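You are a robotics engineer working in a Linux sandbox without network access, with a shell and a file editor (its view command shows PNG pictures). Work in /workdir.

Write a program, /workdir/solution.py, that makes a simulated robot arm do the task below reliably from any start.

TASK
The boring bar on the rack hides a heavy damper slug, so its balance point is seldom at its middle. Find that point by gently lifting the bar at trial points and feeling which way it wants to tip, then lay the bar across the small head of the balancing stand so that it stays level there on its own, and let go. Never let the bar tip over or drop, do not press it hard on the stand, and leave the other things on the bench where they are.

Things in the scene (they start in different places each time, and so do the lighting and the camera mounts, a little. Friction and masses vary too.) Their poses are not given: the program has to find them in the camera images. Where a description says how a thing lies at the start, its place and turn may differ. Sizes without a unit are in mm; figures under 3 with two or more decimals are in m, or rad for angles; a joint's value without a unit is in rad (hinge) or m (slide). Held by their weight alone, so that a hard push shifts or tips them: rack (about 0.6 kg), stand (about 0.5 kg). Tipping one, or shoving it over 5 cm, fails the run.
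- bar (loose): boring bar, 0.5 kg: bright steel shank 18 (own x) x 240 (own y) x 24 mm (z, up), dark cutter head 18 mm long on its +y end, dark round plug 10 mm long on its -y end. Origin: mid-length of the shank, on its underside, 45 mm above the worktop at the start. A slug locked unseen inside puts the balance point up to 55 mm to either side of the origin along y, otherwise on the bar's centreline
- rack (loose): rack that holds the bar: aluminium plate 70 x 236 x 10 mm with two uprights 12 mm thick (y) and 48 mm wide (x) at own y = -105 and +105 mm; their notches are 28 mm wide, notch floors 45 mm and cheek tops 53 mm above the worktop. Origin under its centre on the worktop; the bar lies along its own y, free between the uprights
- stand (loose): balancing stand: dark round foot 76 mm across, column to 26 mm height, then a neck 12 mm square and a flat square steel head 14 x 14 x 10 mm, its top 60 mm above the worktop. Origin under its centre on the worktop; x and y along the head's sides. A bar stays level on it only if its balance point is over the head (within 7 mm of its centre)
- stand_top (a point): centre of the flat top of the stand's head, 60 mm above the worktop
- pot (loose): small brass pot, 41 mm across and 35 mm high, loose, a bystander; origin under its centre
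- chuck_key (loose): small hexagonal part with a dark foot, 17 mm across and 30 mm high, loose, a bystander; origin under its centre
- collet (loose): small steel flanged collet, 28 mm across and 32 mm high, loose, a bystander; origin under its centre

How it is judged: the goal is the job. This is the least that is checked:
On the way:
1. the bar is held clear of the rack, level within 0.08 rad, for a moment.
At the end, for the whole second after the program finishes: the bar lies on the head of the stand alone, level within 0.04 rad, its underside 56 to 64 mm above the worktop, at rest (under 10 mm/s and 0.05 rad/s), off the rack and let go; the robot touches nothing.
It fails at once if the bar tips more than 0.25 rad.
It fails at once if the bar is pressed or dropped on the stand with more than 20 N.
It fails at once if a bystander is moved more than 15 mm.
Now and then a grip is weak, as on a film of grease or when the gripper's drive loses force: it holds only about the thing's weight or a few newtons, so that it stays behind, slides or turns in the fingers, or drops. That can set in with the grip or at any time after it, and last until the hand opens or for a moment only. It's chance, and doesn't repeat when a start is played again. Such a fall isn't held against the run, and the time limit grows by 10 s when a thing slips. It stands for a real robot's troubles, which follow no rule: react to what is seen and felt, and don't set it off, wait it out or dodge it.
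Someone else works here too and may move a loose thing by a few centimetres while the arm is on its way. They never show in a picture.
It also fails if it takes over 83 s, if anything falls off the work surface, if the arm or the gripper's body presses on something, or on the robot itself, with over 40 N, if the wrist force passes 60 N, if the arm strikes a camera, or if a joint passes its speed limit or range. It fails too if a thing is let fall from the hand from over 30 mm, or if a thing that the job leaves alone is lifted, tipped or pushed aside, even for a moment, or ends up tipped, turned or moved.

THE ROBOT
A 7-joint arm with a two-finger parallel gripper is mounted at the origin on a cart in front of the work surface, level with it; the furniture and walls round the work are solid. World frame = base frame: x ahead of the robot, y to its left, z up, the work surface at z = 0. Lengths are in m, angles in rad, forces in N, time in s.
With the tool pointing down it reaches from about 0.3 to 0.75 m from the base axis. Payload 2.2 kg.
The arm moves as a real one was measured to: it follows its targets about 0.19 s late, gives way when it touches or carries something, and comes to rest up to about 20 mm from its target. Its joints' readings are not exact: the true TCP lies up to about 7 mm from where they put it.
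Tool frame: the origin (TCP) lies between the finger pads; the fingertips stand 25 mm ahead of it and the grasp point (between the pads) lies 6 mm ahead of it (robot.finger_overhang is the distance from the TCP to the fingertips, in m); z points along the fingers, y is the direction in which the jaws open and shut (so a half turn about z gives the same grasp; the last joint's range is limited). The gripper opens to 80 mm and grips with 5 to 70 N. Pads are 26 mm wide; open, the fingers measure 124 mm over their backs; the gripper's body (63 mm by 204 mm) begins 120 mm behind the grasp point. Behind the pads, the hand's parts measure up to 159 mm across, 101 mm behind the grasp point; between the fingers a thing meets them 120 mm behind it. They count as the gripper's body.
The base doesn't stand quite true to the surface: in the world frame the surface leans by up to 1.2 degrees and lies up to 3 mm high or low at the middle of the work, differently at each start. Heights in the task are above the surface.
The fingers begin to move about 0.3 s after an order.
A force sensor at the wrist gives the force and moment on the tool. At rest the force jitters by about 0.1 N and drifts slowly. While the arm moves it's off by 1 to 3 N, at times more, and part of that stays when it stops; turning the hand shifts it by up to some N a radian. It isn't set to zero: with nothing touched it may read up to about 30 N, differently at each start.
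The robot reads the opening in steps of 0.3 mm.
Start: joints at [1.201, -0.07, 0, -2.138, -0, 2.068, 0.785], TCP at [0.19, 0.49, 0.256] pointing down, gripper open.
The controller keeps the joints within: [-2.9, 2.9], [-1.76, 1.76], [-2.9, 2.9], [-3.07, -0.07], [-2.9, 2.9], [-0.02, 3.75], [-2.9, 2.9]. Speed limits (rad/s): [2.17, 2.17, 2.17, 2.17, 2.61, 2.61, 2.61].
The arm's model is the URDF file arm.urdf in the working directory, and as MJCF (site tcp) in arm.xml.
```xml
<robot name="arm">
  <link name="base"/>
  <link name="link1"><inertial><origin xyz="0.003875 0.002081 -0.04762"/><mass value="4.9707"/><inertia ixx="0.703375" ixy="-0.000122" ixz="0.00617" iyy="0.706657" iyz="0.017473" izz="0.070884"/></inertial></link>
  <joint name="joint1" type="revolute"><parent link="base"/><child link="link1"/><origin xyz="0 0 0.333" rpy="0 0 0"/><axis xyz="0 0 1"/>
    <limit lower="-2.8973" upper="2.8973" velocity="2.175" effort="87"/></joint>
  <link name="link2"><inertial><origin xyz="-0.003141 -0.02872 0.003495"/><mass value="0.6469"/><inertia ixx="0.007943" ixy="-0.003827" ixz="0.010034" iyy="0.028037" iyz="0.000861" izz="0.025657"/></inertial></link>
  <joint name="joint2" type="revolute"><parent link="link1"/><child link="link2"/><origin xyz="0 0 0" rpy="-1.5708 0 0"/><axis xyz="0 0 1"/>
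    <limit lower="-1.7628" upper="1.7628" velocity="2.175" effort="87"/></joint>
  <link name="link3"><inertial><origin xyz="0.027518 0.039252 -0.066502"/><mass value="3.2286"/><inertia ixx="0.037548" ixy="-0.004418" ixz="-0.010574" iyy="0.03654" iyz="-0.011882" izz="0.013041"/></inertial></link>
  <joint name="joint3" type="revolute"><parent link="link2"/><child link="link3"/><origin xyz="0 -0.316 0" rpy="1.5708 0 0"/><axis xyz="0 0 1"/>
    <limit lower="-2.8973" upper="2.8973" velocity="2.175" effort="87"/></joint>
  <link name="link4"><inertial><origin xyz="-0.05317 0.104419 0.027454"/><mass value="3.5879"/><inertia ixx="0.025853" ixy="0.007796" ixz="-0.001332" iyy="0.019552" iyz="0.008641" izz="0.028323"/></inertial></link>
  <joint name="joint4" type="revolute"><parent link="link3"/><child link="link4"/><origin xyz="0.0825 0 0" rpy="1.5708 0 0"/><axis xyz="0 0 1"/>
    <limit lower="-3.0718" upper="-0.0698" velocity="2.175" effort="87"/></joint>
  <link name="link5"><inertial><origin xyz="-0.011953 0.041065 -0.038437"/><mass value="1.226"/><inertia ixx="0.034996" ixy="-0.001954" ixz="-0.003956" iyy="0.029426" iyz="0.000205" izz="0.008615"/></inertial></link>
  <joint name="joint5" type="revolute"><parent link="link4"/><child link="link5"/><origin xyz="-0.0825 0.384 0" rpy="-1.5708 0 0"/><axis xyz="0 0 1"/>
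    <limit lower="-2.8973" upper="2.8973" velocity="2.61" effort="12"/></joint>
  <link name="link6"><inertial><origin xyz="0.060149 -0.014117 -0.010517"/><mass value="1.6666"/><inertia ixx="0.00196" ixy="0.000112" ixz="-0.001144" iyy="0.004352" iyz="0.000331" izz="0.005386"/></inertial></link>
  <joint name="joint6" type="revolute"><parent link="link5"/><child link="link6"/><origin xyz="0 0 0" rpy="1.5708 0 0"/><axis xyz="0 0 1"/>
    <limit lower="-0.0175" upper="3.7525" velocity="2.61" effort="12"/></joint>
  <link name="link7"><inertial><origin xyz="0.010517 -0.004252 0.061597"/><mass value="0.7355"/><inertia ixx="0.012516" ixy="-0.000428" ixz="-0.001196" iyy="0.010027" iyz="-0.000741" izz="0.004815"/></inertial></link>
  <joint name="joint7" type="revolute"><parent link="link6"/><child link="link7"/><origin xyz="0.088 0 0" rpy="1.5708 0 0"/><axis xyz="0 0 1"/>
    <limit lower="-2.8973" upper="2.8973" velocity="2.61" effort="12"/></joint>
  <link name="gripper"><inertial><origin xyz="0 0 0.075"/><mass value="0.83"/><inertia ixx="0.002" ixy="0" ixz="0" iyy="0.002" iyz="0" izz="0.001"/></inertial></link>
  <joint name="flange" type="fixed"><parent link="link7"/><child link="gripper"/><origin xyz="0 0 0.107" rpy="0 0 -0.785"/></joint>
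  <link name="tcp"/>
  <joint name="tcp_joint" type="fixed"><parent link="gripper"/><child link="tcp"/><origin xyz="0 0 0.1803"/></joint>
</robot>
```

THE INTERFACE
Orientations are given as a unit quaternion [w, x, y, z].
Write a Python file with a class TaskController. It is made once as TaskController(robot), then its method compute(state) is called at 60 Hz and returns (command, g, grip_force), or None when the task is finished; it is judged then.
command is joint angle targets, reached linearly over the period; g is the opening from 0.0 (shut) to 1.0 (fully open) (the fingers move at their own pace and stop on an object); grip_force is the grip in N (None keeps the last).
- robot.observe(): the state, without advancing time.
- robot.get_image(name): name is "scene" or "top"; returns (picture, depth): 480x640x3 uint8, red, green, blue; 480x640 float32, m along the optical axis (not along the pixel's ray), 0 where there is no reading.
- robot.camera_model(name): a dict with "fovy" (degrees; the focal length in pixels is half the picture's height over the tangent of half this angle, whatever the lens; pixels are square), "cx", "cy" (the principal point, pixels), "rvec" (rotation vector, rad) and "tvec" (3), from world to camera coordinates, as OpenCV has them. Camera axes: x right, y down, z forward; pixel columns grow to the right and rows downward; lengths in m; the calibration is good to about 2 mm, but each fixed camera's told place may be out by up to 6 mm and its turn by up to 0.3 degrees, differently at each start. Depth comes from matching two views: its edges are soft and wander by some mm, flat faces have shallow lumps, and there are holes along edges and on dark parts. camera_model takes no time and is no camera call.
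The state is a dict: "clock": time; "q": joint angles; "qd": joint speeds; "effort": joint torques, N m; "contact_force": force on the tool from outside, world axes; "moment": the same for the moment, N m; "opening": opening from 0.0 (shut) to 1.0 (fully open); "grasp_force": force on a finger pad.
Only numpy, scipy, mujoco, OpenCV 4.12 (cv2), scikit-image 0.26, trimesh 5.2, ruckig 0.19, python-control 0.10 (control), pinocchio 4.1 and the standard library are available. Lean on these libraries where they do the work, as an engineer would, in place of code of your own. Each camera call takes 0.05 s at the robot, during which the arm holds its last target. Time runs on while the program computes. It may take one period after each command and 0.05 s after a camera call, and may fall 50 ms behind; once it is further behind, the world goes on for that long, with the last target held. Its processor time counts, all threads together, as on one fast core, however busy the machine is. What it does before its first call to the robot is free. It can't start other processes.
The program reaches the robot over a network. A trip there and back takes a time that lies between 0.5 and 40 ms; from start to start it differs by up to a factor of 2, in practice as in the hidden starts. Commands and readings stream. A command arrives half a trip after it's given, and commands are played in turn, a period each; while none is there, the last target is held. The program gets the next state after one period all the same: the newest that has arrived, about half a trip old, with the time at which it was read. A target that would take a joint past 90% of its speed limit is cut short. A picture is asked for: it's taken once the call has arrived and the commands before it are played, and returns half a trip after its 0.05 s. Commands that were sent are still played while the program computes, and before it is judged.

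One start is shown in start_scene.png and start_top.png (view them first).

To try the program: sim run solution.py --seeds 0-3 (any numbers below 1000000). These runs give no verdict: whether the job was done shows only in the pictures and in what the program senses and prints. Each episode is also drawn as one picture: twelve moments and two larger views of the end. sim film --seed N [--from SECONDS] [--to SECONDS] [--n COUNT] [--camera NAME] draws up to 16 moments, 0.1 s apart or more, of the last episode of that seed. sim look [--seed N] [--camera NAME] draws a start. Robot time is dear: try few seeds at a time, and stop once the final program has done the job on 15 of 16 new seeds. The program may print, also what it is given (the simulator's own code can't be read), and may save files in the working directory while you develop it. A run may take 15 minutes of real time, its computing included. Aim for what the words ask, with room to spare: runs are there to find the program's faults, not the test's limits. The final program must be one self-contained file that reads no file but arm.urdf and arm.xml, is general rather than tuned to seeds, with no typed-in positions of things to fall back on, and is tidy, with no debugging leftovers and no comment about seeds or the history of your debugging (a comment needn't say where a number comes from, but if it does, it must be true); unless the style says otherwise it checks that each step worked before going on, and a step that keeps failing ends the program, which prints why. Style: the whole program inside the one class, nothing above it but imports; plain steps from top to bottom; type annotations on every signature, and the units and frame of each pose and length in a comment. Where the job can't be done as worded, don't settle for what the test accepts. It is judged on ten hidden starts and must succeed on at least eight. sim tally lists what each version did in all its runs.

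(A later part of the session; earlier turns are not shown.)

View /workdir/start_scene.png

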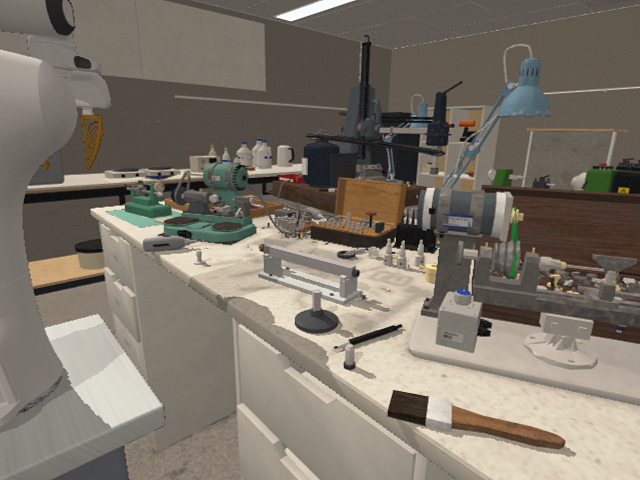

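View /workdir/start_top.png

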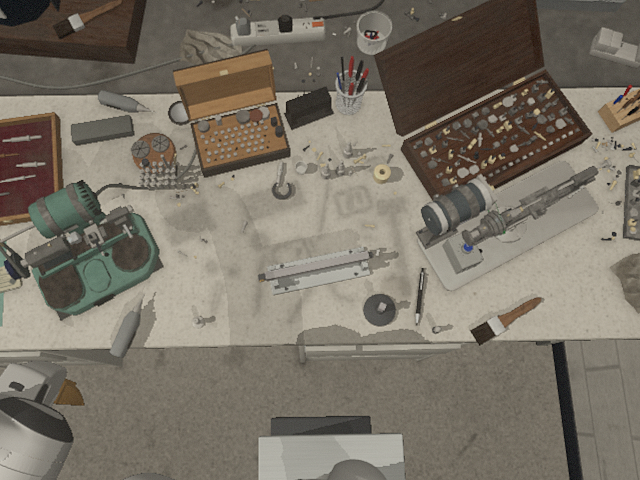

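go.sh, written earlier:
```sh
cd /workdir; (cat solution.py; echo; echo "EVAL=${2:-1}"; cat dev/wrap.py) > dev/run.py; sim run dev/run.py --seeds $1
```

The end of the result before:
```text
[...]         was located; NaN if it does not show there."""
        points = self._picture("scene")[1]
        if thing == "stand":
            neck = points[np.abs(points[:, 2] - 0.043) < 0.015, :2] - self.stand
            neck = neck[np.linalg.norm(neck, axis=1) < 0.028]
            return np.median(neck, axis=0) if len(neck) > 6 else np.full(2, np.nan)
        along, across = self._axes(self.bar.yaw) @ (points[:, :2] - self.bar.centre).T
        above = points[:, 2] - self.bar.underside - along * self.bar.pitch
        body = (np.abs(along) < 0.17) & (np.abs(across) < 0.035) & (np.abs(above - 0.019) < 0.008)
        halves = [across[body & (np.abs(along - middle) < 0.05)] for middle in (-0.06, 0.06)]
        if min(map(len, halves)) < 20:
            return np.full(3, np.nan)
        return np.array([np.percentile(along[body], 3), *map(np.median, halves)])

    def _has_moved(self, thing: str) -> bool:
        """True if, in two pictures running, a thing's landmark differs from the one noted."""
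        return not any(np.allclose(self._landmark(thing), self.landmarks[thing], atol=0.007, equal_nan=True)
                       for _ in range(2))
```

View /workdir/dev/c.png

```bash
cd /workdir; sed -n 288,540p solution.py
```

```bash
cd /workdir; sed -n 540,770p solution.py
```

```bash
cd /workdir; sim film --seed 205 --from 42 --to 56 --n 12; ls -t | head; cat dev/go.sh dev/wrap.py dev/pl.py dev/ev.py dev/ed.py
```

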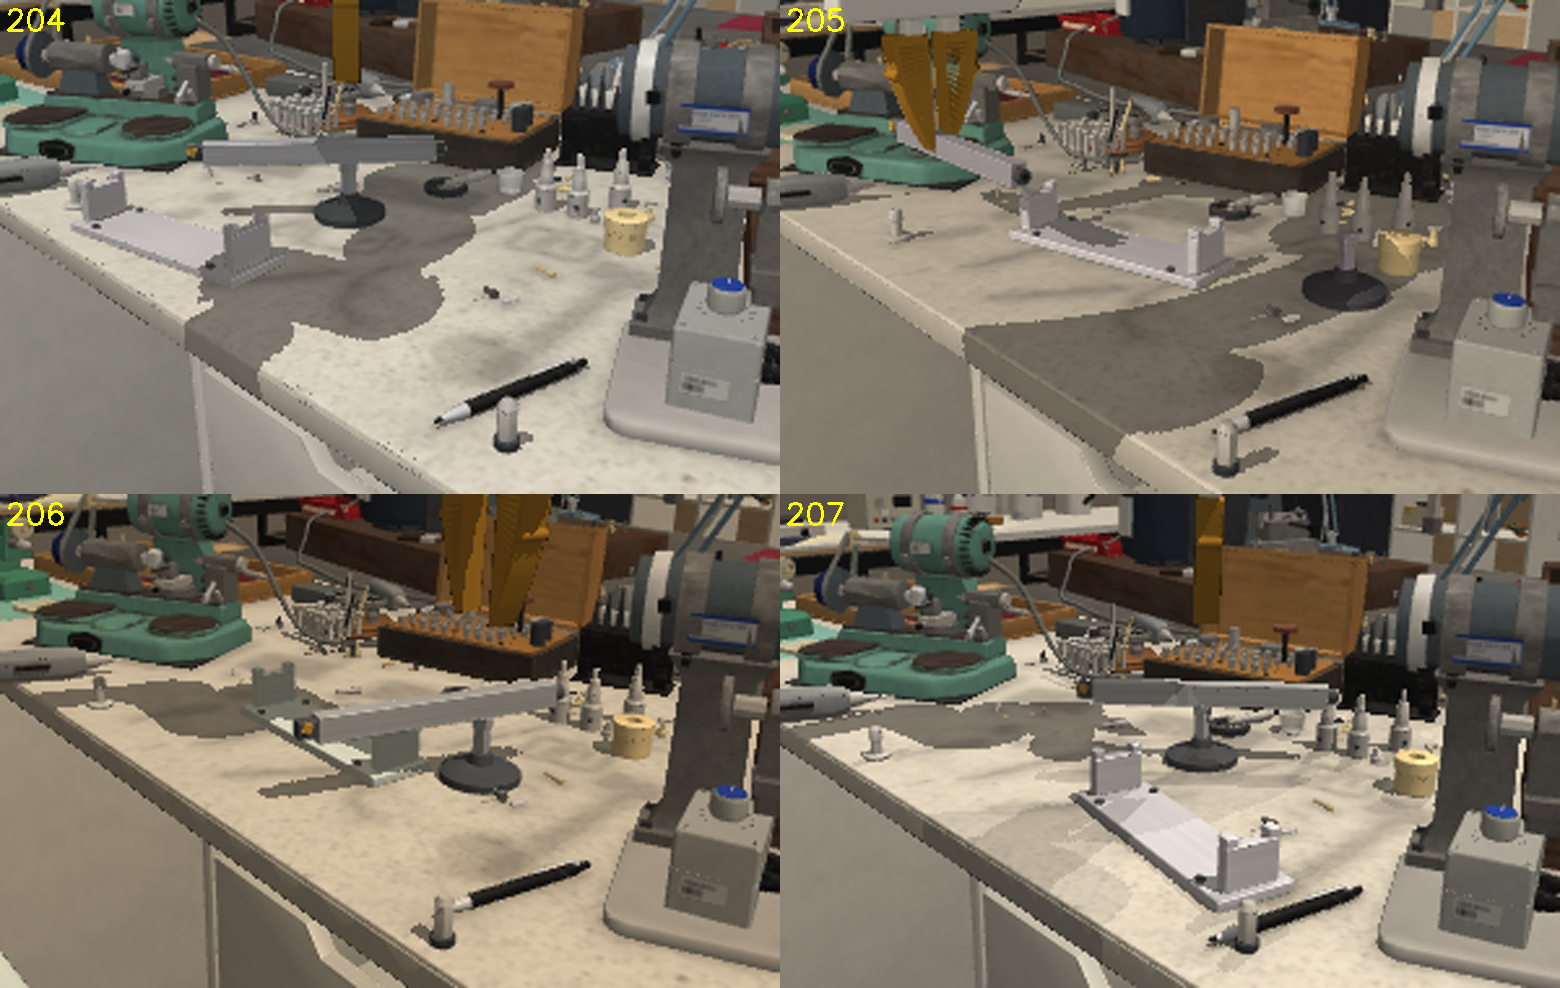

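```text
            yield from self._look_for_stand(spot)
        raise self.Setback("the stand keeps moving")

    def _update_camera_error(self, spot: np.ndarray) -> Steps:
        """The camera's error was found at the place spot and drifts by some mm across the bench,
        so the bar's end is pictured once more, as near to the stand as it can be seen."""
        view = self._view_near_stand(spot)
        if view is None:
            return
        pose, share = view
        yield from self._carry(pose)
        yield from self._settle()
        self.frozen = True
        yield from self._wait(0.15)
        pose = self._pose()
        expected = pose[:2] + self.camera_error + self.shank_end @ self._axes(pose[3])
        try:
            drift = self._find_bar_end(pose, expected, 0.011) - expected
            self.camera_error = self.camera_error + drift / max(share, 0.5)
        except self.Setback as why:
            print(f"Near the stand {why}; going by the earlier pictures.")

    def _look_for_stand(self, spot: np.ndarray) -> Steps:
        """Uncovers the stand for the top camera: from the pose spot, or else from its right."""
        print("The stand may have been moved; looking again.")
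        bearing = max(np.arctan2(self.stand[1], self.stand[0]) - 0.5, -0.1)  # rad, about the base
        for lookout in (spot, [*0.45 * self._heading(bearing), *spot[2:]]):
            yield from self._carry(lookout)
            yield from self._wait(0.2)
            try:
                self._note_stand(*self._picture("top"))
                return
            except self.Setback as why:
                print(f"From here {why}.")
        raise self.Setback("the stand was not found again")

    def _lay_on_stand(self) -> Steps:
        """Trims the aim by the side view, then lowers the bar until the stand bears its weight."""
        self._check_held()
        try:
            self.sunk, self.droop = self._bar_in_fingers()
        except self.Setback as why:
            print(f"Over the stand {why}; going by the earlier pictures.")
        miss = self._miss_seen_from_side()
        if np.linalg.norm(miss) > 0.013:
            raise self.Setback("the two cameras disagree on where the stand's head is")
        pose = self.target - [*0.7 * miss, 0, 0, 0]
        if abs(self.droop) > 0.06:
            print(f"The bar has turned {self.droop:+.2f} rad in the fingers; levelling it.")
            pose[:2] -= (self.BAR_HEIGHT / 2 - self.TIP_MARGIN) * self.droop * self._heading(pose[3])
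            pose[4] = -self.droop
            yield from self._carry(pose)
        contact = self.STAND_HEIGHT + self.TIP_MARGIN + self.sunk  # m, fingertips' height on contact
        pose[2] = contact + 0.008
        if (yield from self._move(pose, stop=self._bump_guard(), speed=0.04)):
            raise self.Setback("the bar met something above the stand")
        yield from self._settle()
        self._check_held()
        if self._has_moved("stand"):
            raise self.Setback("the stand is no longer under the bar")
        self.empty_force = np.mean(self.recent_forces) + self.weight
        if not (yield from self._descend(lowest=contact - 0.014, speed=0.006, force=1.2)):
            raise self.Setback("the stand was not felt under the bar")
        yield from self._unload()

    def _let_go(self) -> Steps:
        """Opens slowly, withdraws upwards and looks at how the bar lies."""
        self._relax()
        yield from self._wait(0.4)
        for gap in np.linspace(self._gap(), self._gap() + 0.008, 40):
            self.gap = gap
            yield
        yield from self._open(self.OPEN_GAP)
        yield from self._rise(0.15)
        yield from self._wait(2.0)
        top = self.STAND_HEIGHT + self.BAR_HEIGHT
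        edge = self._top_edge(self.stand, self.target[3], top, 0.0, self._stations())
        if edge is None or abs(edge[0] - top) > 0.013 or abs(edge[1]) > 0.07:
            raise self.Setback("the bar is not seen lying level on the stand")

    def _recover(self) -> Steps:
        """Stops; then renews a poor grip, or, if the bar is gone, looks where things lie now."""
        self.frozen = True
        yield from self._wait(0.5)
        yield from self._stay()
        if not self._holding():
            yield from self._open(self.OPEN_GAP)
            yield from self._step_aside_and_survey()
            return
        yield from self._carry([*self.target[:2], self.CARRY_HEIGHT, *self.target[3:]])
        yield from self._carry([*self._clear_lane()[0], self.CARRY_HEIGHT, self.SHOW_YAWS[1], 0])
        yield from self._wait(0.2)
        sunk, droop = self._bar_in_fingers()
        if abs(droop) > 0.8 * self.SKEWED or not self._gripping_firmly():
            yield from self._regrip_on_bench(sunk, droop)

    def _regrip_on_bench(self, sunk: float, droop: float) -> Steps:
        """Lays down the bar, sunk (m) and turned by droop (rad) in the fingers, and takes it afresh."""
        print("Laying the bar on the bench to grip it afresh.")
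        place, yaw = self._clear_lane()
        yield from self._carry([*place, self.CARRY_HEIGHT, yaw, -droop])
        yield from self._move([*place, sunk + 0.020, yaw, -droop], stop=self._bump_guard(), speed=0.08)
        yield from self._wait(0.3)
        self._check_held()
        self.empty_force = np.mean(self.recent_forces) + self.weight
        yield from self._descend(lowest=-0.002, speed=0.012, force=1.5)
        yield from self._unload()
        yield from self._open(0.040)
        self.bar = self.Bar(place + self.camera_error - self.balance * self._heading(yaw), 0.0, yaw, 0.0)
        yield from self._grip_at_balance_point()

    def _step_aside_and_survey(self) -> Steps:
        yield from self._rise(0.14)
        yield from self._move(self.aside)
        yield from self._wait(0.2)
        self._survey()

    def _bar_rests_on_stand(self) -> bool:
        offset = self._axes(self.bar.yaw) @ (self.stand - self.bar.centre)  # m, along and across
        return bool(np.all(np.abs(offset) < [0.075, 0.012]) and abs(self.bar.pitch) < 0.07
                    and abs(self.bar.underside - self.STAND_HEIGHT) < 0.011)

    def _grip_pose(self) -> np.ndarray:
        """The pose that puts the fingers astride the present guess of the balance point."""
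        bar = self.bar
        height = bar.underside + self.balance * np.sin(bar.pitch) + self.TIP_MARGIN
        place = bar.centre + self.balance * self._heading(bar.yaw) - self.camera_error
        return np.array([*place, height, bar.yaw, bar.pitch])

    # ------------------------------------------------------------------ choosing places

    def _free_spot(self, reach: Optional[float] = None) -> np.ndarray:
        """A place over bare bench where the top camera looks in under the wrist's right side.

        With reach (m, from the tool axis to the bar's right end), the held bar should also have
        nothing under it, and that end a light background, at both showing headings.
        """
        places = self._map_places()[::4, ::4].reshape(-1, 2)
        view = self._camera_offset(places)
        view -= 0.085 if reach is None else np.interp(reach, [0.07, 0.12], [0.108, 0.075])
        usable = (view > 0) & (view < 0.03) & (np.abs(np.linalg.norm(places, axis=1) - 0.57) < 0.06)
        places = places[usable]
        score = self._room(0.009, places, 0.09) + self._lightness(places, 0.0) - 8 * view[usable]
        if reach is not None:
            lines = self._bar_lines(places[:, None], np.array(self.SHOW_YAWS))
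            score += (4 * self._room(self.CARRY_HEIGHT - 0.025, lines, 0.03).min(axis=2)
                      + 0.3 * self._room(0.012, lines, 0.02).min(axis=2)
                      + 2 * self._lightness(lines[:, :, 0], self.CARRY_HEIGHT)).sum(axis=1)
            for used in self.spots_used:
                score -= 0.5 * (np.linalg.norm(places - used, axis=1) < 0.03)
        return places[score.argmax()]

    def _view_near_stand(self, spot: np.ndarray) -> Optional[tuple[np.ndarray, float]]:
        """A pose on the way from the place spot to the stand that shows the top camera the bar's
        right end, and the share of the way it lies at; None if there is none worth the stop."""
        shares, turns = (a.ravel() for a in np.meshgrid(np.linspace(0.3, 1, 15), np.linspace(0, 0.6, 5)))
        places = spot + shares[:, None] * (self.stand - spot)
        yaws = np.arctan2(places[:, 1], places[:, 0]) + np.pi / 2 + turns
        hidden = 0.075 - 0.33 * self._camera_offset(places)  # m, to the right of the arm's plane
        onward = np.linspace(0, 1, 6)[:, None]  # from there to the placing pose
        lines = self._bar_lines(places + onward[..., None] * (self.stand - places),
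                                yaws + onward * (self._placing_yaw() - yaws))
        usable = -self.shank_end[0] * np.cos(turns) > hidden + 0.015
        usable &= self._room(0.075, lines, 0.04).min(axis=(0, 2)) == 1
        usable &= np.linalg.norm(places - spot, axis=1) > 0.10
        if not usable.any():
            return None
        score = shares + 1.5 * self._lightness(lines[0, :, 0], self.CARRY_HEIGHT) + 0.05 * turns
        best = np.argmax(np.where(usable, score, -np.inf))
        return np.array([*places[best], self.CARRY_HEIGHT, yaws[best], 0]), shares[best]

    def _clear_lane(self) -> tuple[np.ndarray, float]:
        """A place near the free spot, and a heading (rad), at which the bar can lie on bare bench."""
        shifts = np.dstack(np.mgrid[-3:4, -3:4]).reshape(-1, 2) * 0.015  # m
        places, yaws = self._free_spot() + shifts, np.linspace(1.3, 2.9, 17)
        room = self._room(0.009, self._bar_lines(places[:, None], yaws), 0.05).min(axis=2)
        score = room - 0.1 * np.abs(yaws - self.SHOW_YAWS[1])
        best_place, best_yaw = np.unravel_index(score.argmax(), score.shape)
        return places[best_place], yaws[best_yaw]

    def _placing_yaw(self) -> float:
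        """A heading (rad) at which the bar has room on the stand, best side-on to the scene camera."""
        turns = np.linspace(-0.7, 0.6, 27)
        yaws = self._sight_yaw() + np.pi / 2 + turns
        lines = self._bar_lines(self.stand, yaws)
        lines = lines[:, np.linalg.norm(lines[0] - self.stand, axis=1) > 0.05]
        score = 8 * self._room(0.075, lines, 0.05).min(axis=1) + self._room(0.028, lines, 0.02).min(axis=1)
        return yaws[np.argmax(score - np.abs(turns))]

    def _room(self, height: float, places: np.ndarray, enough: float) -> np.ndarray:
        """Distance from places to the nearest thing over height (m), as a share of enough (m)."""
        clear = np.abs(cv2.GaussianBlur(self.bench_heights, (0, 0), 1)) < height
        cells = np.moveaxis((places - self.MAP_CORNER) / self.MAP_CELL, -1, 0)
        room = ndimage.map_coordinates(ndimage.distance_transform_edt(clear), cells, order=1, mode="nearest")
        return np.minimum(room * self.MAP_CELL / enough, 1)

    def _lightness(self, places: np.ndarray, height: float) -> np.ndarray:
        """How light the background is, at its darkest, round places at a height (m) as the top
        camera sees them: 0 for black, up to 0.85 for bare bench."""
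        darkest = ndimage.minimum_filter(cv2.blur(self.bench_grey, (2, 2)), 15)
        bare = self._map_places()[np.abs(self.bench_heights) < 0.003]
        light = np.median(self._sample("top", darkest, bare, 0.0))
        return np.minimum(self._sample("top", darkest, places, height) / light, 0.85)

    def _camera_offset(self, places: np.ndarray) -> np.ndarray:
        """How far (m) the top camera is to the right of the arm's plane with the hand at places."""
        camera = self.cameras["top"]["position"]
        return places @ [-camera[1], camera[0]] / np.linalg.norm(places, axis=-1)

    def _bar_lines(self, places: np.ndarray, yaws: np.ndarray) -> np.ndarray:
        """Fifteen places along the bar from its right end, were it held at places and yaws (rad)."""
        along = np.linspace(-0.5, 0.5, 15) * self.BAR_LENGTH - self.balance
        return places[..., None, :] + along[:, None] * self._heading(yaws)[..., None, :]

    # ------------------------------------------------------------------ feeling

    def _feel(self) -> Steps:
        """Mean readings at rest: the z force (N), and the xy moment (N m) about the wrist less
        that of the hand's own weight and of the load, taken to hang on the tool axis."""
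        self.frozen = True
        yield from self._wait(0.15)
        readings = []
        for _ in range(24):
            yield
            readings.append([self.state["contact_force"][2], *self.state["moment"]])
        tip, tool = self._kinematics(self.state["q"])
        wrist, down = self.data.body("link7").xpos, -self._worktop_axes()[:, 2]
        weights = [(self.data.body(name).xipos, 9.81 * self.model.body(name).mass[0])
                   for name in ("link7", "gripper")]
        weights.append((tip - tool[:, 2] * (self.BAR_HEIGHT / 2 - self.TIP_MARGIN), self.load))
        known = sum(np.cross(point - wrist, weight * down) for point, weight in weights)
        mean = np.mean(readings, axis=0)
        return mean[0], (mean[1:] - known)[:2]

    def _lever(self, moment: np.ndarray) -> np.ndarray:
        """The xy offset (m) at which the bar's weight makes this xy moment (N m)."""
        return np.array([moment[1], -moment[0]]) / self.weight

    def _bump_guard(self) -> Callable[[], bool]:
        """A test of whether the hand is being pushed up more than it is now."""
        start = np.mean(self.recent_forces)

        def bumped() -> bool:
            return np.mean(self.recent_forces) - start > 6.0

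        return bumped

    def _gap(self) -> float:
        """Distance (m) between the pads."""
        return self.state["opening"] * self.JAW_SPAN

    def _holding(self) -> bool:
        return self.gap == 0.0 and self._gap() > self.BAR_WIDTH / 3
```

```text
        return self.gap == 0.0 and self._gap() > self.BAR_WIDTH / 3

    def _lost_bar(self) -> bool:
        return not self._holding()

    def _gripping_firmly(self) -> bool:
        return self._holding() and self.state["grasp_force"] > 0.9 * self.GRIP_FORCE

    def _check_held(self) -> None:
        if self._lost_bar():
            raise self.Setback("the bar slipped out of the fingers")

    # ------------------------------------------------------------------ moving

    def _move(self, goal: Any, stop: Optional[Callable[[], bool]] = None,
              load: Optional[float] = None, speed: float = 0.25) -> Steps:
        """Minimum-jerk move to a pose, blending to a new load (N). True if stop cut it short."""
        start, start_load = self.target.copy(), self.load
        span = np.asarray(goal, float) - start
        if np.abs(span).max() < 1e-4:
            return False
        duration = 0.6 + max(np.linalg.norm(span[:3]) / speed, np.abs(span[3:]).max() / 1.2)
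        self.frozen = False
        for t in np.linspace(0, 1, int(duration / self.DT))[1:]:
            self.target = start + t ** 3 * (10 - 15 * t + 6 * t * t) * span
            if load is not None:
                self.load = start_load + min(2 * t, 1) * (load - start_load)
            yield
            if stop is not None and stop():
                return True
        return False

    def _carry(self, goal: Any) -> Steps:
        """Moves the held bar to a pose."""
        yield from self._move(goal, stop=self._lost_bar, speed=0.2)
        self._check_held()

    def _rise(self, height: float) -> Steps:
        """Moves straight up to height (m), unless already above it."""
        yield from self._move([*self.target[:2], max(height, self.target[2]), *self.target[3:]])

    def _descend(self, lowest: float, speed: float, force: float) -> Steps:
        """Sinks at speed (m/s) and freezes: True when pushed back by force (N), False on reaching
        the height lowest (m) first."""
        self.frozen, touched = False, False
        earlier = deque([np.mean(self.recent_forces)] * 90, 90)
        while self.target[2] > lowest and not touched:
            self.target = self.target - [0, 0, speed * self.DT, 0, 0]
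            yield
            earlier.append(np.mean(self.recent_forces))
            touched = earlier[-1] - np.median(earlier) > force
        self.frozen = True
        return touched

    def _unload(self) -> Steps:
        """Eases off the frozen arm's upward pull until the wrist no longer carries the bar."""
        jacobian, stiffness, _ = self._impedance()
        per_newton = np.linalg.solve(stiffness, jacobian[2])  # rad of command per N upwards
        for _ in range(180):
            carried = self.empty_force - np.mean(self.recent_forces)
            if carried < 0.8:
                return
            self.command = self.command - 2.5 * self.DT * carried * per_newton
            yield
        raise self.Setback("nothing took the bar's weight")

    def _relax(self) -> None:
        """Freezes the arm with no load and no strain against its joints' friction, so that it
        does not spring aside when the jaws open."""
        self.frozen, self.load = True, 0.0
        self.command = self.state["q"] + np.linalg.solve(self._impedance()[1], self.bias_torque)

    def _open(self, gap: float) -> Steps:
        """Opens the jaws to gap (m) with the arm still."""
        self._relax()
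        self.gap = gap
        for _ in range(120):
            yield
            if self._gap() > gap - 0.006:
                yield from self._stay()
                return
        raise self.Setback("the jaws did not open")

    def _stay(self) -> Steps:
        """Takes the pose in which the frozen arm stands as its target."""
        self.target = self._pose()
        yield

    def _settle(self) -> Steps:
        """Waits, two seconds at most, for the arm to come to rest on its target."""
        self.frozen = False
        yield from self._wait(0.3)
        for _ in range(100):
            error = np.abs(self._pose() - self.target)
            if max(error[:3]) < 0.0007 and max(error[3:]) < 0.004 and max(abs(self.state["qd"])) < 0.008:
                return
            yield
        if max(error[:3]) > 0.004:
            raise self.Setback("the arm did not reach its target")

    def _wait(self, seconds: float) -> Steps:
        for _ in range(round(seconds / self.DT)):
            yield

    def _servo(self) -> None:
        """Sets the joint command that makes the soft, sticky arm follow the target pose."""
        q_ref = self._inverse_kinematics(self.target)
        qd_ref = np.zeros(7) if self.frozen else (q_ref - self.q_ref) / self.DT
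        qdd_ref = np.clip((qd_ref - self.qd_ref) / self.DT, -6, 6)
        error = self.recent_refs[0] - self.state["q"]
        self.q_ref, self.qd_ref = q_ref, qd_ref
        self.recent_refs.append(q_ref)
        if self.frozen:
            return
        error /= 1 + (np.abs(qd_ref).max() / 0.3) ** 2  # at speed, it is mostly a timing error
        jacobian, stiffness, damping = self._impedance()
        inertial = np.zeros(7)
        mujoco.mj_crb(self.model, self.data)
        mujoco.mj_mulM(self.model, self.data, inertial, qdd_ref)
        self.bias_torque += 2.5 * self.DT * stiffness @ error
        friction = 0.8 * self.FRICTION * np.tanh(qd_ref / 0.004 + error / 0.001)
        torque = self.bias_torque + friction + damping @ qd_ref + inertial + jacobian[2] * self.load
        self.command = q_ref + 0.4 * error + np.linalg.solve(stiffness, torque)

    # ------------------------------------------------------------------ geometry

    def _impedance(self) -> tuple[np.ndarray, np.ndarray, np.ndarray]:
        """The flange's Jacobian and the joint-space stiffness and damping at the reference."""
        self._kinematics(self.q_ref)
        jac = np.zeros((6, 7))
        mujoco.mj_jacBody(self.model, self.data, jac[:3], jac[3:], self.model.body("gripper").id)
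        return (jac, self.JOINT_STIFFNESS + jac.T @ self.FLANGE_STIFFNESS @ jac,
                self.JOINT_DAMPING + jac.T @ self.FLANGE_DAMPING @ jac)

    def _kinematics(self, q: np.ndarray) -> tuple[np.ndarray, np.ndarray]:
        """World xyz (m) of the point between the fingertips, and the tool's rotation matrix."""
        self.data.qpos[:] = q
        mujoco.mj_kinematics(self.model, self.data)
        mujoco.mj_comPos(self.model, self.data)
        tool = self.data.site("tcp").xmat.reshape(3, 3).copy()
        return self.data.site("tcp").xpos + self.robot.finger_overhang * tool[:, 2], tool

    def _inverse_kinematics(self, pose: np.ndarray) -> np.ndarray:
        """Joint angles (rad) by Newton steps from the last reference; joint 3 stays put."""
        goal = self._point(pose[:2], pose[2])
        turn = self._worktop_axes() @ Rotation.from_euler("xyz", [np.pi, -pose[4], pose[3]]).as_matrix()
        q, jac, free = self.q_ref.copy(), np.zeros((6, 7)), [0, 1, 3, 4, 5, 6]
        for _ in range(2):
            tip, tool = self._kinematics(q)
            mujoco.mj_jac(self.model, self.data, jac[:3], jac[3:], tip, self.model.body("gripper").id)
            error = np.r_[goal - tip, Rotation.from_matrix(turn @ tool.T).as_rotvec()]
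            q[free] += np.linalg.solve(jac[:, free], error)
        return q

    def _pose(self) -> np.ndarray:
        """The pose that the joint readings give."""
        tip, tool = self._kinematics(self.state["q"])
        along = self._worktop_axes().T @ tool[:, 0]
        yaw = np.arctan2(along[1], along[0])
        return np.array([*tip[:2], tip[2] - self._point(tip[:2], 0.0)[2],
                         yaw + 2 * np.pi * (yaw < -np.pi / 2), np.arcsin(along[2])])

    def _point(self, places: np.ndarray, heights: Any) -> np.ndarray:
        """World xyz (m) of places at heights (m)."""
        z = places @ self.slope + self.level + heights
        return np.concatenate([places, z[..., None]], axis=-1)

    def _worktop_axes(self) -> np.ndarray:
        """Rotation matrix from worktop axes (z along its normal) to world axes."""
        return Rotation.from_rotvec([self.slope[1], -self.slope[0], 0]).as_matrix()

    def _heading(self, yaw: Any) -> np.ndarray:
        """The xy direction of a heading (rad)."""
        return np.stack([np.cos(yaw), np.sin(yaw)], axis=-1)

    def _axes(self, yaw: float) -> np.ndarray:
        """Rows: the xy directions along a heading (rad) and across it, to the left."""
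        return self._heading(np.array([yaw, yaw + np.pi / 2]))

    def _sight_yaw(self) -> float:
        """The heading (rad) from the scene camera to the stand."""
        sight = self.stand - self.cameras["scene"]["position"][:2]
        return np.arctan2(sight[1], sight[0])

    def _map_places(self) -> np.ndarray:
        """The place of every map cell."""
        return np.dstack(np.indices(self.MAP_SHAPE)) * self.MAP_CELL + self.MAP_CORNER

    # ------------------------------------------------------------------ seeing: pictures

    def _camera(self, name: str) -> dict[str, np.ndarray]:
        """A camera's world xyz (m), its pixels' world rays (per m of depth) and its projection."""
        told = self.robot.camera_model(name)
        focal = 240 / np.tan(np.radians(told["fovy"]) / 2)
        lens = np.array([[focal, 0, told["cx"]], [0, focal, told["cy"]], [0, 0, 1]])
        turn = Rotation.from_rotvec(told["rvec"]).as_matrix()
        rows, columns = np.mgrid[:480, :640]
        rays = np.dstack([columns, rows, np.ones_like(rows)]) @ np.linalg.inv(lens).T @ turn
        return {"position": -turn.T @ told["tvec"], "rays": rays.astype(np.float32),
                "projection": lens @ np.c_[turn, told["tvec"]]}

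    def _picture(self, name: str) -> tuple[np.ndarray, np.ndarray]:
        """A colour picture, and its depth points near the bench as rows of x, y and height (m)."""
        colour, depth = self.robot.get_image(name)
        camera, seen = self.cameras[name], depth > 0
        points = camera["rays"][seen] * depth[seen][:, None] + camera["position"].astype(np.float32)
        cell = (points[:, :2] - self.MAP_CORNER) / self.MAP_CELL
        mapped = np.all((cell > 0) & (cell < np.subtract(self.MAP_SHAPE, 1)), axis=1)
        points = points[mapped & (points[:, 2] > -0.04) & (points[:, 2] < 0.25)]
        plane = self.worktop_as_seen.get(name, np.zeros(3))
        points[:, 2] -= points[:, :2] @ plane[:2] + plane[2]
        return colour.astype(np.float32), points

    def _sample(self, name: str, picture: np.ndarray, places: np.ndarray, heights: Any) -> np.ndarray:
        """The values of a camera's one-channel picture at places and heights (m)."""
        projection = self.cameras[name]["projection"]
        u, v, w = np.moveaxis(self._point(places, heights) @ projection[:, :3].T + projection[:, 3], -1, 0)
        return ndimage.map_coordinates(picture, [v / w, u / w], order=1, mode="nearest")

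    def _height_map(self, points: np.ndarray) -> np.ndarray:
        """Mean height (m) per map cell; small holes are filled, and wide gaps read -0.02."""
        cells = np.rint((points[:, :2] - self.MAP_CORNER) / self.MAP_CELL).astype(int)
        index, size = np.ravel_multi_index(cells.T, self.MAP_SHAPE), np.prod(self.MAP_SHAPE)
        count = np.bincount(index, minlength=size).reshape(self.MAP_SHAPE)
        total = np.bincount(index, points[:, 2], size).reshape(self.MAP_SHAPE)
        distance, nearest = ndimage.distance_transform_edt(count == 0, return_indices=True)
        heights = (total / np.maximum(count, 1))[tuple(nearest)]
        return np.where(distance < 5, heights, -0.02).astype(np.float32)

    def _find_worktop(self) -> None:
        """Fits a plane to each camera's points; their mean is the first guess of the worktop."""
```

```text
picture: /workdir/pics/part_1_205.png
pics
dev
solution.py
arm.urdf
arm.xml
start_scene.png
start_top.png
cd /workdir; (cat solution.py; echo; echo "EVAL=${2:-1}"; cat dev/wrap.py) > dev/run.py; sim run dev/run.py --seeds $1

import pickle
_Base=TaskController
class _Rec:
    def __init__(s,r,own):s.r=r;s.own=own;s.finger_overhang=r.finger_overhang
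    def observe(s):return s.r.observe()
    def camera_model(s,n):return s.r.camera_model(n)
    def get_image(s,n):
        im=s.r.get_image(n);s.own.shots.append(dict(name=n,im=im,s=s.own.state,tag=s.own.tag(),t=s.own.state['clock']));return im
class TaskController(_Base):
    def __init__(self,robot):
        self.log=[];self.shots=[];self.ends=[];super().__init__(_Rec(robot,self))
    def tag(self):
        g=getattr(self,'steps',None);n=[]
        while g is not None and hasattr(g,'gi_code'):n.append(g.gi_code.co_name);g=g.gi_yieldfrom
        n=[a for a in n if a!='_job'];return n[0] if n else ''
    def _find_bar_end(self,pose,guess,radius):
        self.ends.append(dict(pose=pose,guess=guess,k=len(self.shots)+1));r=super()._find_bar_end(pose,guess,radius);self.ends[-1]['r']=r
        if radius<.02:print('  drift',np.round((r-guess)*1e3,1))
        return r
    def _view_near_stand(self,spot):
        r=super()._view_near_stand(spot);print('  view',r and np.round(np.hstack(r),2),'stand',np.round(self.stand,2),'end',np.round(self.shank_end*1e3,1));return r
    def _miss_seen_from_side(self):
        m=super()._miss_seen_from_side();print('  miss',round(m@self._axes(self._sight_yaw())[1]*1e3,1),'lever',np.round(self.lever*1e3,1),'cam',np.round(self.camera_error*1e3,1),'turns',self.turns,'yaw off',round(self.target[3]-self._sight_yaw()-np.pi/2,2));return m
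    def _bar_in_fingers(self):
        r=super()._bar_in_fingers();print('  in fingers',np.round(r,3));return r
    def _find_bar(self,p):
        r=super()._find_bar(p);print('  bar',np.round(np.hstack(r),3));return r
    def _job(self):
        yield from super()._job()
        print('finished at',self.state['clock'])
        if EVAL:
            yield from self._rise(.16);yield from self._move(self.aside,speed=.4);self._picture('top');self._picture('top');self._picture('scene')
    def compute(self,s):
        try: out=super().compute(s)
        except Exception:
            import traceback;traceback.print_exc();out=None
        if hasattr(self,'target'):
            tip,R=self._kinematics(s['q'])
            self.log.append(dict(s,p=self._pose()[:3],R=R,pt=self.target[:3].copy(),tag=self.tag(),qc=self.command,g=self.gap))
        if out is None:
            k=int(abs(self.robot.camera_model("top")["tvec"][0])*1e7);print('log',k)
            keep={a:getattr(self,a,None) for a in('slope','level','worktop_as_seen','stand','lever','camera_error','balance','shank_end')}
            pickle.dump(dict(log=self.log,shots=self.shots,ends=self.ends,keep=keep,cam={n:self.robot.camera_model(n) for n in('top','scene')}),open(f'/workdir/dev/r_{k}.pkl','wb'))
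        return out
import sys,pickle,numpy as np
import matplotlib;matplotlib.use('Agg');import matplotlib.pyplot as plt
from scipy.spatial.transform import Rotation as Rot
d=pickle.load(open(sys.argv[1],'rb'));L=d['log'];A=lambda k:np.array([l[k] for l in L]);t=A('clock')
t0=float(sys.argv[2]) if len(sys.argv)>2 else 0;t1=float(sys.argv[3]) if len(sys.argv)>3 else 999
L=[l for l in L if t0<=l['clock']<=t1];t=A('clock')
fig,ax=plt.subplots(7,1,figsize=(18,17),sharex=True)
ax[0].plot(t,(A('p')-A('pt'))*1e3);ax[0].set_ylim(-15,15);ax[0].set_ylabel('p-pt')
ax[1].plot(t,A('p')[:,2]*1e3,t,A('pt')[:,2]*1e3)
ax[2].plot(t,A('contact_force')-L[0]['contact_force']);ax[2].set_ylabel('F')
ax[3].plot(t,A('moment')-L[0]['moment']);ax[3].set_ylabel('M')
ax[4].plot(t,A('R')[:,:2,2]);ax[4].set_ylabel('tilt')
ax[5].plot(t,A('opening')*80,t,A('grasp_force'))
ax[6].plot(t,(A('qc')-A('q')));ax[6].set_ylim(-.03,.03);ax[6].legend(range(1,8))
for i in range(1,len(L)):
    if L[i]['tag']!=L[i-1]['tag']:
        for a in ax:a.axvline(t[i],c='k',lw=.5)
        ax[0].text(t[i],15,L[i]['tag'],rotation=45)
for a in ax:a.grid()
plt.tight_layout();plt.savefig('a.png',dpi=90)
import cv2
if 'pics' in d and d['pics']: cv2.imwrite('b.png',np.vstack([np.hstack([p['top'][0],p['scene'][0]])[60:420] for p in d['pics'][1:6]])[...,::-1])
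import sys,pickle,numpy as np,cv2,os,glob
os.chdir('/workdir');sys.path.insert(0,'.')
from solution import TaskController as T
np.set_printoptions(precision=1,suppress=True,linewidth=170)
class R:
    finger_overhang=.025
    def __init__(s,d):s.d=d;s.im=None
    def observe(s):return s.d['log'][0]
    def camera_model(s,n):return s.d['cam'][n]
    def get_image(s,n):return s.im
def load(k):
    d=pickle.load(open(f'dev/r_{k}.pkl','rb'));r=R(d);c=T(r)
    for a,v in d['keep'].items():setattr(c,a,v)
    return d,r,c
def pic(d,c,e):
    g=d['shots'][e['k']-1]['im'][0].mean(2);P=e['pose'];grid=(np.dstack(np.indices((322,322)))-161)*.00025;o=e.get('r',e['guess'])
    im=cv2.cvtColor(c._sample('top',g,o+grid@c._axes(P[3]),P[2]+.019).astype(np.uint8),cv2.COLOR_GRAY2BGR);cv2.rectangle(im,(125,161),(197,210),(0,255,0) if 'r' in e else (0,0,255));return im
if __name__=='__main__':
  rows=[]
  for k in sys.argv[1:]:
    d,r,c=load(k);ims=[pic(d,c,e) for e in d['ends'][-2:]]
    while len(ims)<2:ims.append(np.zeros((322,322,3),np.uint8))
    top=[s for s in d['shots'] if s['name']=='top'][-1];sc=[s for s in d['shots'] if s['name']=='scene'][-1]
    g=cv2.cvtColor(top['im'][0],cv2.COLOR_RGB2GRAY).astype(np.float32)
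    L=[l for l in d['log'] if l['tag']=='_lay_on_stand']
    if L:
        Rm=L[-1]['R'];yaw=np.arctan2(Rm[1,0],Rm[0,0]);ax=c._axes(yaw)
        grid=(np.dstack(np.indices((322,644)))-[161,322])[...,::-1]*.0006
        v=cv2.cvtColor(c._sample('top',g,c.stand+grid@ax,.084).astype(np.uint8),cv2.COLOR_GRAY2BGR);cv2.circle(v,(322,161),2,(0,0,255),-1)
        r.im=top['im'];e=d['ends'][-1]
        try:
            P=np.r_[c.stand,.065,yaw,0];E=c.shank_end-[c.lever,0];a=(c._find_bar_end(P,c.stand+E@ax,.009)-c.stand)@ax.T-E
            b=(c._find_bar_end(P+[0,0,0,np.pi,0],c.stand+(E+[.24,0])@ax,.009)-c.stand)@ax.T-E-[.24,0]
            print(k,'error at plug end',a*1e3,'cutter end',b*1e3)
        except Exception as x:print(k,x)
    else:v=np.zeros((322,644,3),np.uint8)
    p=c.cameras['scene']['projection']@np.r_[c.stand,.05,1];u0,v0=(p[:2]/p[2]).astype(int)
    ims+=[v,cv2.resize(sc['im'][0][v0-40:v0+40,u0-70:u0+70,::-1],(563,322),interpolation=cv2.INTER_CUBIC)];rows.append(np.hstack(ims))
  cv2.imwrite('dev/b.png',np.vstack(rows))
s=open('/workdir/solution.py').read()
def between(a,b,new):
    global s
    i=s.index(a);j=s.index(b,i) if b else len(s);s=s[:i]+new+s[j:]
def rep(a,b):
    global s
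    assert s.count(a)==1,(s.count(a),a);s=s.replace(a,b)
def save():open('/workdir/solution.py','w').write(s)
```

View /workdir/pics/part_1_205.png

View /workdir/start_top.png

```bash
cd /workdir; sim film --seed 205 --from 45 --to 51 --n 4 --camera top; sim tally | tail -8
```

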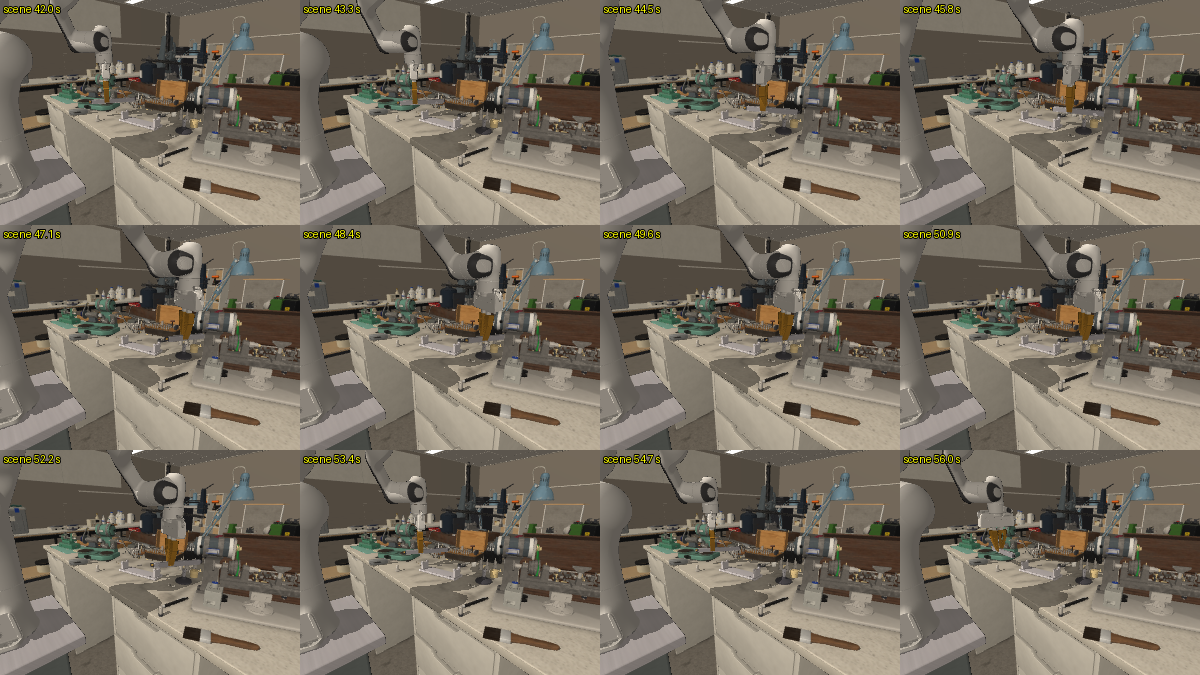

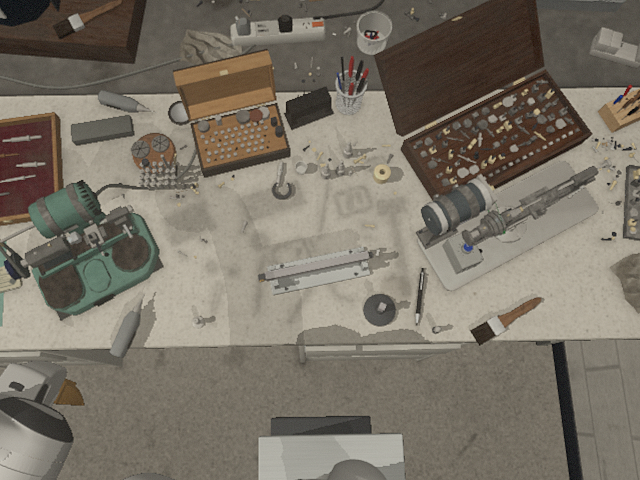

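```text
picture: /workdir/pics/part_2_205.png
version 10, dev/run.py: 1 runs, on seeds 3; peak wrist force 6 N, highest fall 0 mm, largest shift of a thing to be left alone 0 mm
version 11, dev/run.py: 1 runs, on seeds 2; peak wrist force 6 N, highest fall 0 mm, largest shift of a thing to be left alone 0 mm
version 12, dev/run.py: 1 runs, on seeds 2; peak wrist force 6 N, highest fall 0 mm, largest shift of a thing to be left alone 0 mm
version 13, solution.py: 4 runs, on seeds 100-103; peak wrist force 6 N, highest fall 26 mm, largest shift of a thing to be left alone 0 mm
version 14, dev/run.py: 1 runs, on seeds 103; peak wrist force 5 N, highest fall 0 mm, largest shift of a thing to be left alone 0 mm
version 15, dev/run.py: 1 runs, on seeds 103; peak wrist force 6 N, highest fall 0 mm, largest shift of a thing to be left alone 0 mm
version 16, dev/run.py: 3 runs, on seeds 4,100,103; peak wrist force 6 N, highest fall 0 mm, largest shift of a thing to be left alone 0 mm
version 17, solution.py as it stands: 8 runs, on seeds 200-207; peak wrist force 25 N, highest fall 0 mm, largest shift of a thing to be left alone 0 mm
```

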